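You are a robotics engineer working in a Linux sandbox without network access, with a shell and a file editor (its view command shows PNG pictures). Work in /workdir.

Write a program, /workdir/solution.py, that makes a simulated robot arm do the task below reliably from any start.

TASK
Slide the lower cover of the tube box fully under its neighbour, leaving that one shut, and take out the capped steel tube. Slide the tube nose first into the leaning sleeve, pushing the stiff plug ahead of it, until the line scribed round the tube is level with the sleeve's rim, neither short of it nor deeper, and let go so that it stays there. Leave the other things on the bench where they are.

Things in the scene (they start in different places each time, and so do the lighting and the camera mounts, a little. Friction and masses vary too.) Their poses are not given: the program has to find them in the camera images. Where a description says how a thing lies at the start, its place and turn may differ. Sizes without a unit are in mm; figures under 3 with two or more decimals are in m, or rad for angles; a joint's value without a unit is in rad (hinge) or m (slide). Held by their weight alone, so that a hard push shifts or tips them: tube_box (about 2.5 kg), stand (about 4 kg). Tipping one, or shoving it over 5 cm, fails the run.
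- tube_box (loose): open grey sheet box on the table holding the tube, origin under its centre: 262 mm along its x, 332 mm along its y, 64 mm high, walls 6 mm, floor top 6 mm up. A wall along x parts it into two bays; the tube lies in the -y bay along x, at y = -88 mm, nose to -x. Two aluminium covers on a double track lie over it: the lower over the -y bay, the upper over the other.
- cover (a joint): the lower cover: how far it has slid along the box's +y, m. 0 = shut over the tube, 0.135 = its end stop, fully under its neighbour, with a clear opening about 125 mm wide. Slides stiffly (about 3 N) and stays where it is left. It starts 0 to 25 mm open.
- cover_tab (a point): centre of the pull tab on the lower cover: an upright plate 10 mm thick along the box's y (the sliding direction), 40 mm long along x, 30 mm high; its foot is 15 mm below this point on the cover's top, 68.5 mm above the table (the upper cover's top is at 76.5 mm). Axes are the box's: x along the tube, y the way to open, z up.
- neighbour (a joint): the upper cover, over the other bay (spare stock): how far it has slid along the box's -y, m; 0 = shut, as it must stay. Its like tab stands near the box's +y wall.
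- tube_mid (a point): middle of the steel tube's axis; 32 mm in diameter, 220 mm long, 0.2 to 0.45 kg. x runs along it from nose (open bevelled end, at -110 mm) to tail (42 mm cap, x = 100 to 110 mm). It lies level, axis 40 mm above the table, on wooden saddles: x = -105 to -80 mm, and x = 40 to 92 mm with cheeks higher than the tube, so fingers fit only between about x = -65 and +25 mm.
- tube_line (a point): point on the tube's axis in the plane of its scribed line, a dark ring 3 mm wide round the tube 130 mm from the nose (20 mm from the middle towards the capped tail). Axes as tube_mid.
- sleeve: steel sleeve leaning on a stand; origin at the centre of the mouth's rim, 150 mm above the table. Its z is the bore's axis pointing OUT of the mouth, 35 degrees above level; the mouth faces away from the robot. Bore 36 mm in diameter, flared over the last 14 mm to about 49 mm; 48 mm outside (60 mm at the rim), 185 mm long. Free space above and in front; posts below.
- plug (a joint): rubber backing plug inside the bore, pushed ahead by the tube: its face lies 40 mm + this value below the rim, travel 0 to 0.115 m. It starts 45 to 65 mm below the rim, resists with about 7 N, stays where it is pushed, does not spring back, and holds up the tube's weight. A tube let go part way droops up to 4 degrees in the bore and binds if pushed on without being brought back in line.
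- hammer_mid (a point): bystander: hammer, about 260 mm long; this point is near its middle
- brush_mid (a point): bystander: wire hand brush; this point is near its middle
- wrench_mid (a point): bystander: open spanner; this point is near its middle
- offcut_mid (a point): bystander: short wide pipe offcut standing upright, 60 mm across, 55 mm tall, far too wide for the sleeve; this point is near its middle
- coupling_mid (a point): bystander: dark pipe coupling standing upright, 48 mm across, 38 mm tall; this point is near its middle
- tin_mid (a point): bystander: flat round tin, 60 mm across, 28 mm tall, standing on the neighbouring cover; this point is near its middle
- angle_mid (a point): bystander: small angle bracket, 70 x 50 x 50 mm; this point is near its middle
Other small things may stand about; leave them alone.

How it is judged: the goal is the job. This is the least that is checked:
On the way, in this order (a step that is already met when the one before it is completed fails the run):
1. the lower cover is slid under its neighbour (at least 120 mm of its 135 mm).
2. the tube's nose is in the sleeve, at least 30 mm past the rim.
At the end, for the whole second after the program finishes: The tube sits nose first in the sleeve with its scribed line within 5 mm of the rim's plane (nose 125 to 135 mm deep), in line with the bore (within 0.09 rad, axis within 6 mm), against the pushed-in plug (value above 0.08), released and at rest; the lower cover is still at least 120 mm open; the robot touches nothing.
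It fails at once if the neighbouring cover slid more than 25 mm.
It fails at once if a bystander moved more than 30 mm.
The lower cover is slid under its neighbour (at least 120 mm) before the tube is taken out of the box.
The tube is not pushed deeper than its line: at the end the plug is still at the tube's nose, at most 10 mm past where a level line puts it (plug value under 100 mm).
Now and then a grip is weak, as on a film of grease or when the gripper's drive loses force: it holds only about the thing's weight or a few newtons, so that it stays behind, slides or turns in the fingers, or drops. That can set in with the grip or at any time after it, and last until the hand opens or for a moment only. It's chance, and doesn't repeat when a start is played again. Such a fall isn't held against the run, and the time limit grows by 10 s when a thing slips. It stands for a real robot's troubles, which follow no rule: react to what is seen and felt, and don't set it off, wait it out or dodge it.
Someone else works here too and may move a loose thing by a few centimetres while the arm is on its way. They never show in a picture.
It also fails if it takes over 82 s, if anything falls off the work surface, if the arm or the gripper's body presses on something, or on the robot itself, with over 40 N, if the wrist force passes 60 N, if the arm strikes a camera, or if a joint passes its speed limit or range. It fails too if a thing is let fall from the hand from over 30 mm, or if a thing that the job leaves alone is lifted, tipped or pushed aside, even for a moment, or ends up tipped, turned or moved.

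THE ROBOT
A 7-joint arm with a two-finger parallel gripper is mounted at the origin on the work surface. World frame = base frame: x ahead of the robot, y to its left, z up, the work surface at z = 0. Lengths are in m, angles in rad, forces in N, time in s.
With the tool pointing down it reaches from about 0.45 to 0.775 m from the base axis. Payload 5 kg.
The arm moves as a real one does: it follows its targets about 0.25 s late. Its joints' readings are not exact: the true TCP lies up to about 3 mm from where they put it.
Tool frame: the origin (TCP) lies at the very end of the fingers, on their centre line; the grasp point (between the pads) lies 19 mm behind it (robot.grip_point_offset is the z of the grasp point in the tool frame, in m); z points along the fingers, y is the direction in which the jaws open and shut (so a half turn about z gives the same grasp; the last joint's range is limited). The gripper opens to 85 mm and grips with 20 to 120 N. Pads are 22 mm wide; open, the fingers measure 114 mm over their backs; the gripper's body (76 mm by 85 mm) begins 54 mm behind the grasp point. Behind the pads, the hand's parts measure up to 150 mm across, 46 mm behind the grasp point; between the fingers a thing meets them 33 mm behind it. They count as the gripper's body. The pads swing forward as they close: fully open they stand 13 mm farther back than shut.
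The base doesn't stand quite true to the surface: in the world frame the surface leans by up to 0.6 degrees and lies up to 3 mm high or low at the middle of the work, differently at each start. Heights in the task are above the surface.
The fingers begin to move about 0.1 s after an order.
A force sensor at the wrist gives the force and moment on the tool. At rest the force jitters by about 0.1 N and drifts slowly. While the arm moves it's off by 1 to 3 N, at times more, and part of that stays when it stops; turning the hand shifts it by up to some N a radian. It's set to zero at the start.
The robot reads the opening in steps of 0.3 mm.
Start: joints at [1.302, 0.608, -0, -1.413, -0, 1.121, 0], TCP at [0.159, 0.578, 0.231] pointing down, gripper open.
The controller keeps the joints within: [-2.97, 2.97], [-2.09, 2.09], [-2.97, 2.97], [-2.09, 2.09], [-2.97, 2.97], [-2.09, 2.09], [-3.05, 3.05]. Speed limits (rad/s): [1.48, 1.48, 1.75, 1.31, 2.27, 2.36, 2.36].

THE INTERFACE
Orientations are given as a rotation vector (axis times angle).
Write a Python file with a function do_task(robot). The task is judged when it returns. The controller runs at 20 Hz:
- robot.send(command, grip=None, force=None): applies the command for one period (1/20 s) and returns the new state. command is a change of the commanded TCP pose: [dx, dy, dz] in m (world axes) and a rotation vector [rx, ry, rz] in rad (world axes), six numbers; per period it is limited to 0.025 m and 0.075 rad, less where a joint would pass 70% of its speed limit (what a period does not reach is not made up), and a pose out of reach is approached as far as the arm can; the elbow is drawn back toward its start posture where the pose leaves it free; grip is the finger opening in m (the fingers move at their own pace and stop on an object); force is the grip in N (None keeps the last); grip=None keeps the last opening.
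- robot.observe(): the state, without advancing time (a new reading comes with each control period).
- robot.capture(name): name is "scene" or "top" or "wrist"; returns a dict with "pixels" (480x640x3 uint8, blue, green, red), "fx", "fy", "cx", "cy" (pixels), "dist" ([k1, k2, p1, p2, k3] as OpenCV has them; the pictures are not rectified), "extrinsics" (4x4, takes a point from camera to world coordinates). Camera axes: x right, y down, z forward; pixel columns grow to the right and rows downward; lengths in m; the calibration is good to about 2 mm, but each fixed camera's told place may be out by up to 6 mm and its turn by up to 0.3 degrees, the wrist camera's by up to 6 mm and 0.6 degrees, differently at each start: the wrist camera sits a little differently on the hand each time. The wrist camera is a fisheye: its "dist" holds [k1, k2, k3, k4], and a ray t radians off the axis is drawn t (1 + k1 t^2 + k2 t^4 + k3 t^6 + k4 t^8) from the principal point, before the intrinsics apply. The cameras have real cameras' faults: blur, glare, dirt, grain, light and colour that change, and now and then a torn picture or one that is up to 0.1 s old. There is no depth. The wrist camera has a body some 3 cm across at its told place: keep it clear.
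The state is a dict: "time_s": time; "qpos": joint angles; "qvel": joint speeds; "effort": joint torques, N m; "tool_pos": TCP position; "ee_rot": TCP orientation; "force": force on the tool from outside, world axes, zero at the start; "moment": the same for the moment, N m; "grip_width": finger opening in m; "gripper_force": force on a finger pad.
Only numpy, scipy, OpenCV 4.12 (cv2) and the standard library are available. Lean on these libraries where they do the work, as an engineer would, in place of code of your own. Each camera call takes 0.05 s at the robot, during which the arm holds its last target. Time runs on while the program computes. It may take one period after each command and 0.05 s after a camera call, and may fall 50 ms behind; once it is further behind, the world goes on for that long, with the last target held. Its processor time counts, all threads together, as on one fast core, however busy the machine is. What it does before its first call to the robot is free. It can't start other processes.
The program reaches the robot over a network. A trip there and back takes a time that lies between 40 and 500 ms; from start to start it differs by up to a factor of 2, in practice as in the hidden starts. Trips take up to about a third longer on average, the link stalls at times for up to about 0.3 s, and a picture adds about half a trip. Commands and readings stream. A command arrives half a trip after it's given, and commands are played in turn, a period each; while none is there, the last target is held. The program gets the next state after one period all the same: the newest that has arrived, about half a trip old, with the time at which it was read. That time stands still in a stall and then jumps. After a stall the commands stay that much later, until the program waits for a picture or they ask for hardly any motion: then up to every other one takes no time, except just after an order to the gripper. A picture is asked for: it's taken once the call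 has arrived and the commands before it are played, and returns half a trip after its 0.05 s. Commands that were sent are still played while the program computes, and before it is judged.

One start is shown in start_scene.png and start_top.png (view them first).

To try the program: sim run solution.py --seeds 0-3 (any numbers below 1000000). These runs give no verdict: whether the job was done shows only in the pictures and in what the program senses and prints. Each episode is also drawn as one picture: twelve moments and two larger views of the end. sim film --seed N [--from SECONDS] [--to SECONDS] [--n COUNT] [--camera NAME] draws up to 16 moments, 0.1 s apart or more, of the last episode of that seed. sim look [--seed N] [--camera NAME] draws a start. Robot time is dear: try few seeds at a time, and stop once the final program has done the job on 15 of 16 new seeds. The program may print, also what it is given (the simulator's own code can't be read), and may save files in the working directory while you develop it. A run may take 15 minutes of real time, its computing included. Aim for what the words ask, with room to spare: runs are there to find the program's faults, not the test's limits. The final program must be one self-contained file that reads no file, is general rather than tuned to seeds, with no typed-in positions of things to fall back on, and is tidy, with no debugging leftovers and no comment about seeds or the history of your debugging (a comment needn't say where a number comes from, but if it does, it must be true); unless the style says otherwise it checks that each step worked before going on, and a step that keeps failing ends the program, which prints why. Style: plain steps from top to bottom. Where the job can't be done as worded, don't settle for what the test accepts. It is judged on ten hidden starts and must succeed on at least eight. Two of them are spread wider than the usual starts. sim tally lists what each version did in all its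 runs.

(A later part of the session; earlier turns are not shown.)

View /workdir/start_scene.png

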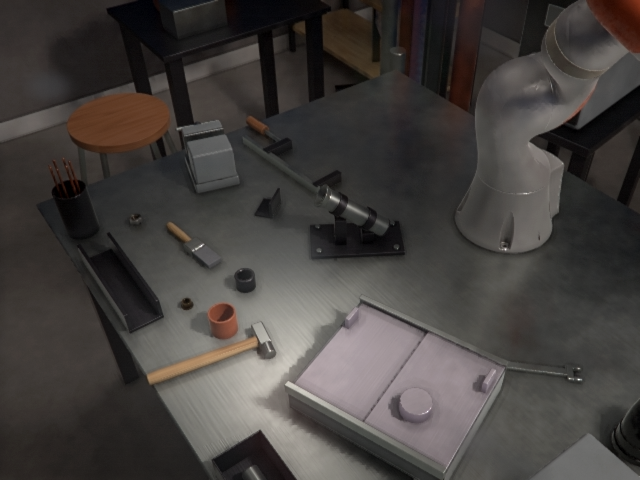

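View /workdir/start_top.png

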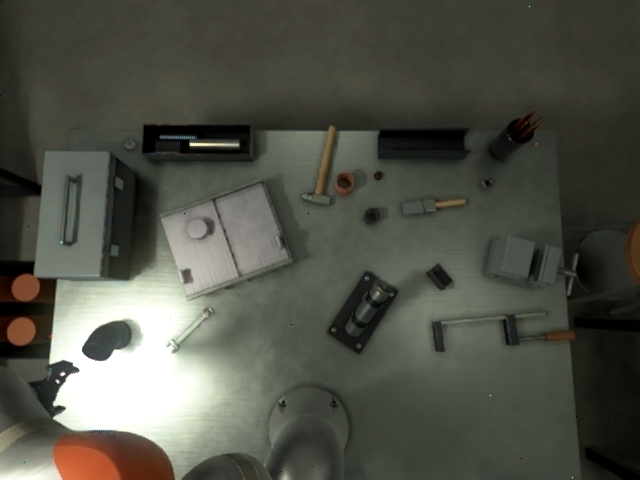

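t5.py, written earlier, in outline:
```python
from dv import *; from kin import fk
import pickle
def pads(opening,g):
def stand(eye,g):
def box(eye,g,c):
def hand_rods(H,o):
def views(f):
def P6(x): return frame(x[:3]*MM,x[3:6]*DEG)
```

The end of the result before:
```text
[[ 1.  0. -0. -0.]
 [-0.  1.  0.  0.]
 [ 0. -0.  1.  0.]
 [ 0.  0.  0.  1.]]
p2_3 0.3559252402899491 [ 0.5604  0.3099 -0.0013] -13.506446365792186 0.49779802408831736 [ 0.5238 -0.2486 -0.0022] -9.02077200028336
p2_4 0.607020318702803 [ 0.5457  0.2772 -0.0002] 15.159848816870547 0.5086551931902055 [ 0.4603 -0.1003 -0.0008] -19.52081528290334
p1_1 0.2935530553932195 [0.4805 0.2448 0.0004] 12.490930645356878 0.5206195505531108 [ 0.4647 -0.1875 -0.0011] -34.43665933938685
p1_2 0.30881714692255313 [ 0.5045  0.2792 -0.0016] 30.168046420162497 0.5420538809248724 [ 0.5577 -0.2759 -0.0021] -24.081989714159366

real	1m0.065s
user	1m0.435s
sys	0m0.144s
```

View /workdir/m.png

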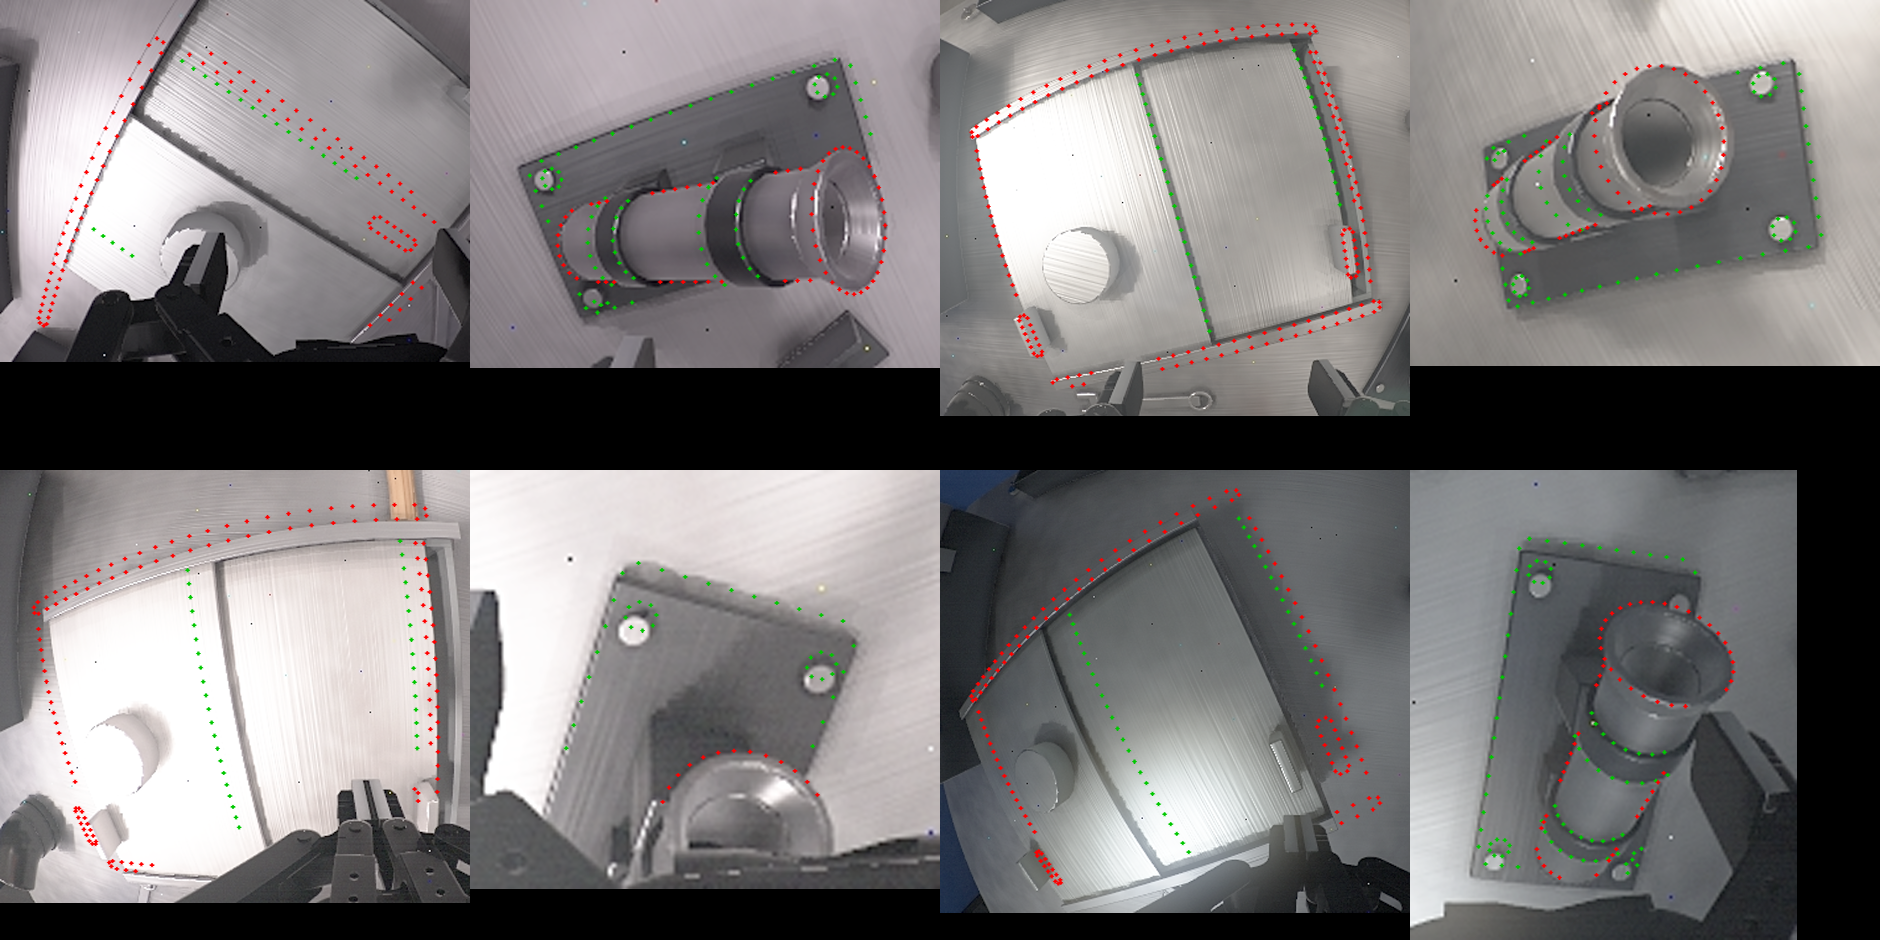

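```bash
cd /workdir; cat >> vis.py <<'E'


def search(views, model, centre, half_size, yaws, step, count=1):
    """Slide and turn an edge model over the table, within half_size (x, y) of
    the frame `centre`, and return the `count` best distinct poses."""
    nx, ny = (2 * np.ceil(np.array(half_size) / step) + 1).astype(int)
    corner = centre[:2, 3] - step * np.array([nx // 2, ny // 2])
    score = np.zeros((len(yaws), ny, nx), np.float32)
    pitch = step / 2
    for view in views:
        # Redraw the picture as a plan of the table's plane, where moving a
        # model point only shifts and scales its place.
        def to_plan(p):
            scale = view.eye[2] / (view.eye[2] - p[:, 2:3])
            return view.eye[:2] + (p[:, :2] - view.eye[:2]) * scale, scale[:, 0]

        samples = []
        for k, yaw in enumerate(yaws):
            T = centre @ turn("z", yaw)
            edges = placed(T, model(apply(inv(T), view.eye)))
            edges[:, 7] = view.visible(edges)
            edges = edges[edges[:, 7] > 0]
            at, scale = to_plan(edges[:, :3])
            along = to_plan(edges[:, :3] + edges[:, 3:6] * MM)[0] - at
            left = np.arctan2(along[:, 0], -along[:, 1]) + np.pi * (edges[:, 6] < 0)
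            sector = np.round(left / (np.pi / 8)).astype(int)
            kind = np.where(edges[:, 6] == 0, 16 + sector % 8, sector % 16)
            samples.append(np.column_stack([at + scale[:, None] * (corner - centre[:2, 3]),
                                            scale * step, kind, edges[:, 7], np.full(len(at), k)]))
        samples = np.vstack(samples)
        if not len(samples):
            continue
        low = samples[:, :2].min(0)
        high = (samples[:, :2] + samples[:, 2:3] * [nx, ny]).max(0)
        X, Y = np.meshgrid(np.arange(low[0], high[0], pitch), np.arange(low[1], high[1], pitch))
        plan = cv2.GaussianBlur(view.sample(view.project(np.dstack([X, Y, 0 * X]))), (0, 0), 0.6)
        gy, gx = np.gradient(plan) / cv2.blur(plan, (5, 5))
        response = []
        for a in np.arange(16) * np.pi / 8:
            c, s = float(np.cos(a)), float(np.sin(a))
            g = np.maximum(c * gx + s * gy - abs(c * gy - s * gx), 0)
            g = cv2.dilate(g / (g + 0.05), np.ones((3, 3)))
            response.append(g - 0.5 * cv2.blur(g, (11, 11)))
        response += [np.maximum(response[i], response[i + 8]) for i in range(8)]
        for x, y, stride, kind, weight, k in samples:
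            warp = np.array([[stride, 0, x - low[0]], [0, stride, y - low[1]]]) / pitch
            score[int(k)] += np.float32(weight) * cv2.warpAffine(
                response[int(kind)], warp, (nx, ny), flags=cv2.INTER_NEAREST | cv2.WARP_INVERSE_MAP)
    poses = []
    for _ in range(count):
        k, j, i = np.unravel_index(score.argmax(), score.shape)
        T = centre @ turn("z", yaws[k])
        T[:2, 3] = corner + step * np.array([i, j])
        poses.append(T)
        score[max(k - 2, 0):k + 3, max(j - 2, 0):j + 3, max(i - 2, 0):i + 3] = -np.inf
    return poses
E
cat > t6.py <<'E'
from t5 import *
import time
G0.update(b1=-37,b1b=-57,b2=-122,b2b=-140,px0=-192,px1=32,bx0=-175,bx1=14)
def plate(e):
    E=stand(e,G0);return E[E[:,2]<.02]
init=pickle.load(open('data/init.pk','rb'));o=[]
for f,(bi,si,B,S,c) in init.items():
    a,_=load(f);F=[View(k,k['extrinsics']) for k in a[:2]];t=time.time()
    Bs=search(F,lambda e:box(e,G0,10)[::2],shift(550,0),(.25,.55),np.arange(-60,61,3)*DEG,.006,3);t1=time.time()
    Ss=search(F,plate,shift(550,0),(.25,.55),np.arange(-75,76,5)*DEG,.006,3);print(t1-t,time.time()-t1)
    for T in Bs+Ss: print(f,T[:3,3],yaw_of(T)/DEG)
    V=views(f);t=time.time()
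    B=search([V[i] for i in bi],lambda e:box(e,G0,c),Bs[0],(.03,.03),np.arange(-4,5,1)*DEG,.002)[0];print(time.time()-t)
    S=search([V[i] for i in si[-2:]],lambda e:stand(e,G0),Ss[0],(.05,.05),np.arange(-8,9,2)*DEG,.002)[0]
    print(B[:3,3],yaw_of(B)/DEG,S[:3,3],yaw_of(S)/DEG);init[f]=(bi,si,B,S,c)
    v=V[bi[1]];o.append(draw(v,placed(B,box(apply(inv(B),v.eye),G0,c)),470));v=V[si[-1]];o.append(draw(v,placed(S,stand(apply(inv(S),v.eye),G0)),470))
pickle.dump(init,open('data/init2.pk','wb'));cv2.imwrite('m.png',grid(o,4))
E
python3 t6.py
```

View /workdir/m.png

```text
0.5146441459655762 0.3445909023284912
p2_3 [0.538 0.204 0.   ] -14.999999999999998
p2_3 [0.52 0.21 0.  ] -12.0
p2_3 [0.556 0.204 0.   ] -14.999999999999998
p2_3 [ 0.538 -0.27   0.   ] -10.0
p2_3 [ 0.532 -0.288  0.   ] -14.999999999999998
p2_3 [ 0.508 -0.324  0.   ] -29.999999999999996
0.28432774543762207
[0.536 0.21  0.   ] -13.999999999999998 [ 0.524 -0.25   0.   ] -10.0
0.681312084197998 0.3704991340637207
p2_4 [0.544 0.282 0.   ] 14.999999999999998
p2_4 [0.538 0.3   0.   ] 14.999999999999998
p2_4 [0.544 0.288 0.   ] 24.0
p2_4 [ 0.46  -0.096  0.   ] -20.0
p2_4 [ 0.472 -0.078  0.   ] -14.999999999999998
p2_4 [ 0.442 -0.114  0.   ] -29.999999999999996
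0.433866024017334
[0.546 0.278 0.   ] 14.999999999999998 [ 0.464 -0.102  0.   ] -20.0
0.5291824340820312 0.4251084327697754
p1_1 [0.478 0.228 0.   ] 12.0
p1_1 [0.46  0.228 0.   ] 14.999999999999998
p1_1 [0.496 0.234 0.   ] 14.999999999999998
p1_1 [ 0.46  -0.186  0.   ] -35.0
p1_1 [ 0.466 -0.168  0.   ] -29.999999999999996
p1_1 [ 0.508 -0.114  0.   ] -35.0
0.2303142547607422
[0.474 0.224 0.   ] 12.0 [ 0.464 -0.186  0.   ] -32.99999999999999
0.5144217014312744 0.3720366954803467
p1_2 [0.49  0.312 0.   ] 29.999999999999996
p1_2 [0.502 0.33  0.   ] 29.999999999999996
p1_2 [0.472 0.312 0.   ] 29.999999999999996
p1_2 [ 0.556 -0.264  0.   ] -25.000000000000004
p1_2 [ 0.55  -0.246  0.   ] -20.0
p1_2 [ 0.544 -0.288  0.   ] -35.0
0.2991487979888916
[0.486 0.31  0.   ] 28.999999999999996 [ 0.556 -0.274  0.   ] -25.000000000000004
```

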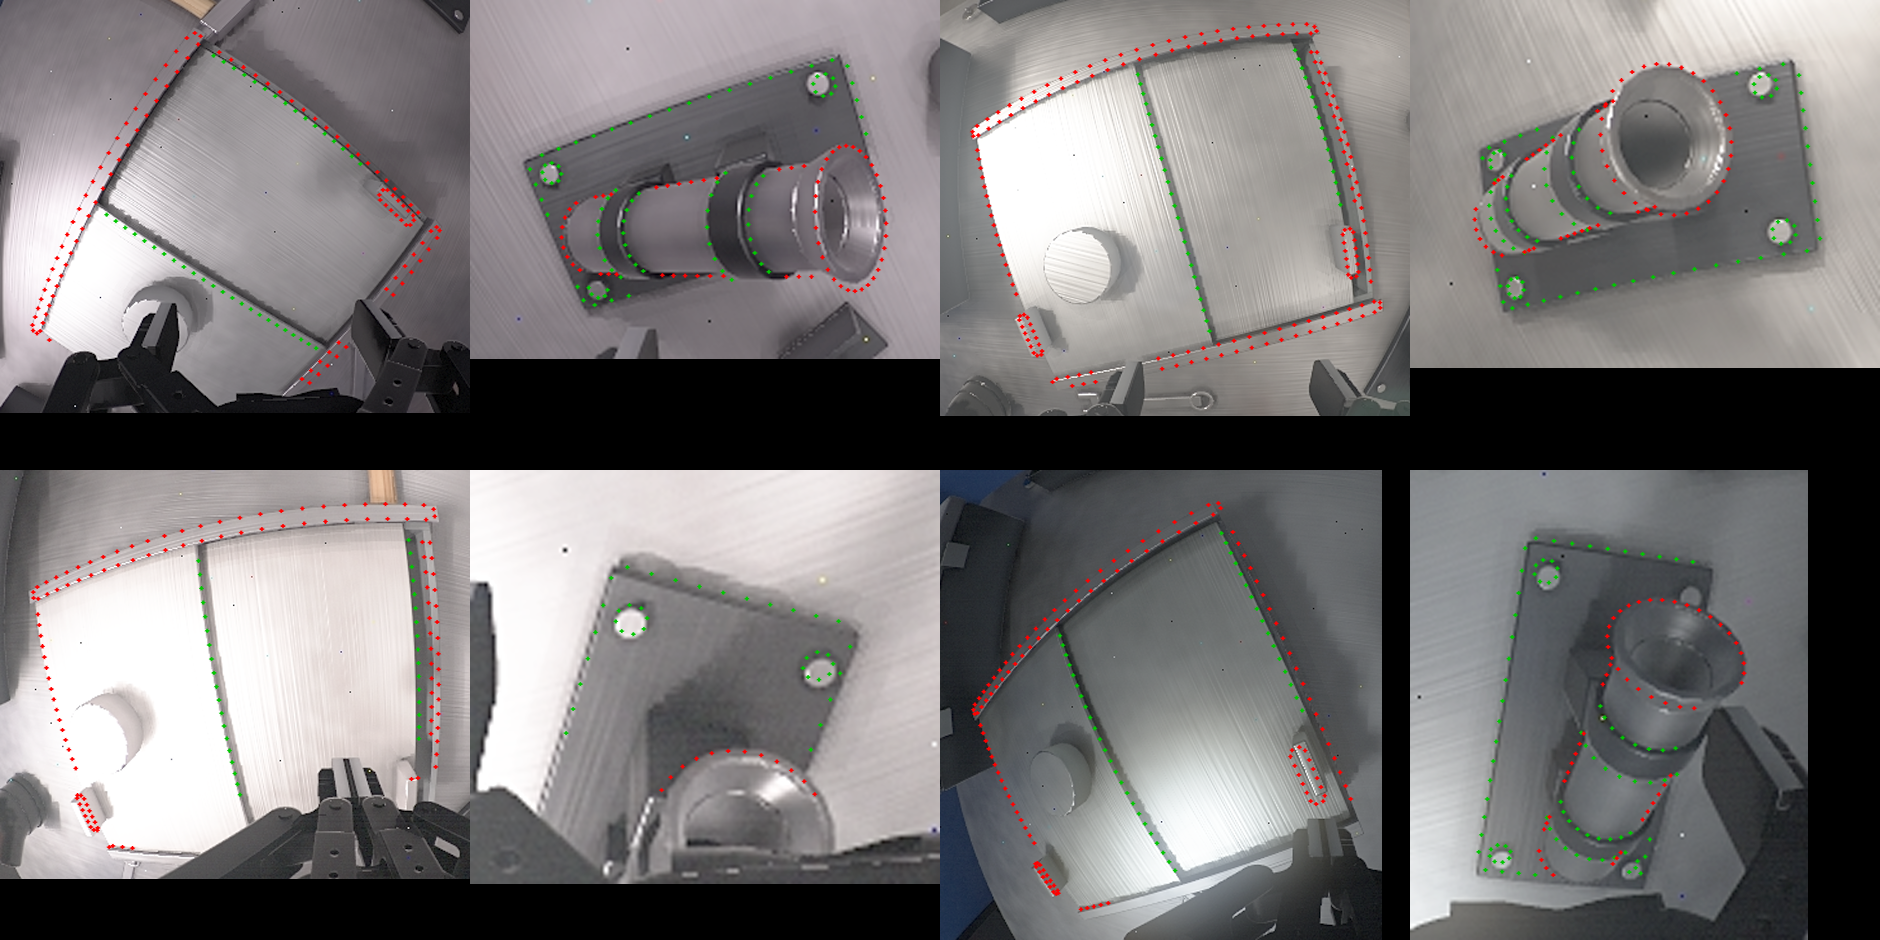

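```bash
cd /workdir; cat > t7.py <<'E'
from t5 import *
G0.update(b1=-37,b1b=-57,b2=-122,b2b=-140,px0=-192,px1=32,bx0=-175,bx1=14)
init=pickle.load(open('data/init2.pk','rb'));K=list(G0);n=len(K);V=[]
per=[2,2,2,.35,.35,.35]+[.08]*7+[5,5,3,.4,.4,2]*2+[5]
for k,(f,(bi,si,B,S,c)) in enumerate(init.items()):
    for i,v in enumerate(views(f)):
        v.k=k;v.i=i;v.f=f;v.B=B if i in bi else None;v.S=S if i in si else None;v.c=c;V.append(v)
        v.vis0=v.visible
        v.np=len(pads(80,G0)) if v.shot['state']['grip_width']>.045 else 0
        v.visible=(lambda e,v=v:np.r_[np.ones(v.np)*.5,v.vis0(e[v.np:]) if len(e)>v.np else []])
        v.cache={}
def ef(x,v):
    g=dict(zip(K,np.array([G0[k] for k in K])+x[:n]));p=x[n+v.k*26:n+v.k*26+26]
    key=x[:n].tobytes()+p.tobytes()
    if key in v.cache: return v.cache[key]
    q=v.shot['state']['qpos'];H=v.H@inv(fk(q))@fk(q+p[6:13]*DEG)
    C=H@shift(*(np.array(OFF[v.f])+p[:3]))@v.M@frame(rotvec=p[3:6]*DEG);W=v.pose@inv(C);E=[np.zeros((0,8))]
    if v.np: E.append(placed(W@H,pads(v.shot['state']['grip_width']/MM,g)))
    if v.B is not None: T=W@v.B@P6(p[13:19]);E.append(placed(T,box(apply(inv(T),v.eye),g,v.c+p[25])))
    if v.S is not None: T=W@v.S@P6(p[19:25]);E.append(placed(T,stand(apply(inv(T),v.eye),g)))
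    v.cache[key]=np.vstack(E);return v.cache[key]
V=[v for v in V if v.np or v.B is not None or v.S is not None]
x,s=fit(V,ef,np.r_[SG,per*4],(4,3,3,2,2,1.5,1.5,1,1,1,1,1))
print(s,{k:round(float(G0[k]+d),1) for k,d in zip(K,x)})
for k,f in enumerate(init):
    p=x[n+k*26:n+k*26+26];print(f,'cam',p[:3]+OFF[f],p[3:6],'q',p[6:13],'\n box',p[13:19],init[f][4]+p[25],'stand',p[19:25])
o=[];o2=[]
for v in V:
    s=fit([v],lambda y,v:ef(x,v),[1],())[1];print(v.f,v.i,round(s,2),end='; ')
    E=ef(x,v)[v.np:];v.visible=v.vis0
    if v.B is not None and v.S is None: o.append(draw(v,E,640))
    if v.S is not None and v.B is None: o2.append(draw(v,E,480))
cv2.imwrite('m1.png',grid(o,3));cv2.imwrite('m2.png',grid(o2,4))
E
time python3 t7.py
```

View /workdir/m1.png

View /workdir/m2.png

```text
0.7900480601138361 {'px0': -199.0, 'px1': 29.5, 'py': 59.6, 'pz': 11.6, 'bx0': -179.7, 'bx1': 10.1, 'by': 44.9, 'bz': 17.8, 'br': 6.5, 'b1': -39.5, 'b1b': -59.7, 'b2': -124.0, 'b2b': -144.8, 'rb': 26.6, 'rr': 29.0, 'rx': -0.0, 'bore': -14.0, 'zr': 80.7, 'xo': 139.2, 'xi': 127.8, 'yr': 166.9, 'ys': -0.4, 'yu': 164.2, 'xt': -70.8, 'ty': 12.5, 'nty': 157.6, 'p0': 1.7, 'p1': 7.0, 'p2': -36.6, 'p3': -2.3, 'p4': -1.1, 'p5': -0.2, 'px': 11.0}
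p2_3 cam [ 0.2651 -0.6491  3.4523] [0.05   0.12   0.4891] q [ 0.0026 -0.0258  0.0618 -0.007   0.0644  0.0321  0.0715] 
 box [-1.1294 -3.7477 -2.516   0.1873 -0.4612 -0.2307] 5.181465562747345 stand [ 3.6198  0.5085 -3.5761  0.2336 -0.4615  0.1363]
p2_4 cam [ 5.3798 -0.5145  0.5342] [-0.0738 -0.2777  0.0637] q [-0.0014  0.0006  0.0254  0.0025  0.0016  0.026   0.052 ] 
 box [-1.5493 -0.4541  0.3786  0.1891 -0.0938 -0.114 ] 21.994464716960028 stand [ 0.3636  1.0219 -2.8881  0.1607 -0.0469 -0.0563]
p1_1 cam [ 4.0343 -2.3813  3.0286] [-0.0367  0.2002  0.7357] q [0.0092 0.0073 0.0287 0.0116 0.0611 0.0076 0.0667] 
 box [-1.1172 -2.0647  2.3659  0.2521 -0.2647 -0.5254] 19.3100166103083 stand [ 0.9187 -0.6231  1.5285  0.1863  0.3252 -1.5249]
p1_2 cam [2.6406 4.4311 1.7591] [ 0.2208 -0.1849  0.6005] q [ 0.004  -0.047   0.0049  0.0591  0.0647 -0.0343  0.0645] 
 box [ 2.0075  1.6682 -0.9562  0.265   0.2743 -0.0649] 0.5714098102392597 stand [ 0.5582 -2.3735 -0.8548 -0.0402  0.2585 -0.7273]
p2_3 0 0.75; p2_3 1 0.78; p2_3 2 0.73; p2_3 3 0.76; p2_3 4 0.86; p2_3 5 0.8; p2_3 6 0.86; p2_3 7 0.8; p2_3 8 0.88; p2_4 0 0.73; p2_4 1 0.78; p2_4 2 0.8; p2_4 3 0.8; p2_4 4 0.74; p2_4 5 0.82; p2_4 6 0.79; p2_4 7 0.85; p2_4 8 0.79; p1_1 0 0.72; p1_1 1 0.72; p1_1 2 0.79; p1_1 3 0.86; p1_1 4 0.85; p1_2 0 0.78; p1_2 1 0.78; p1_2 2 0.72; p1_2 3 0.84; p1_2 4 0.82; 

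real	0m40.444s
user	0m44.653s
sys	0m0.536s
```

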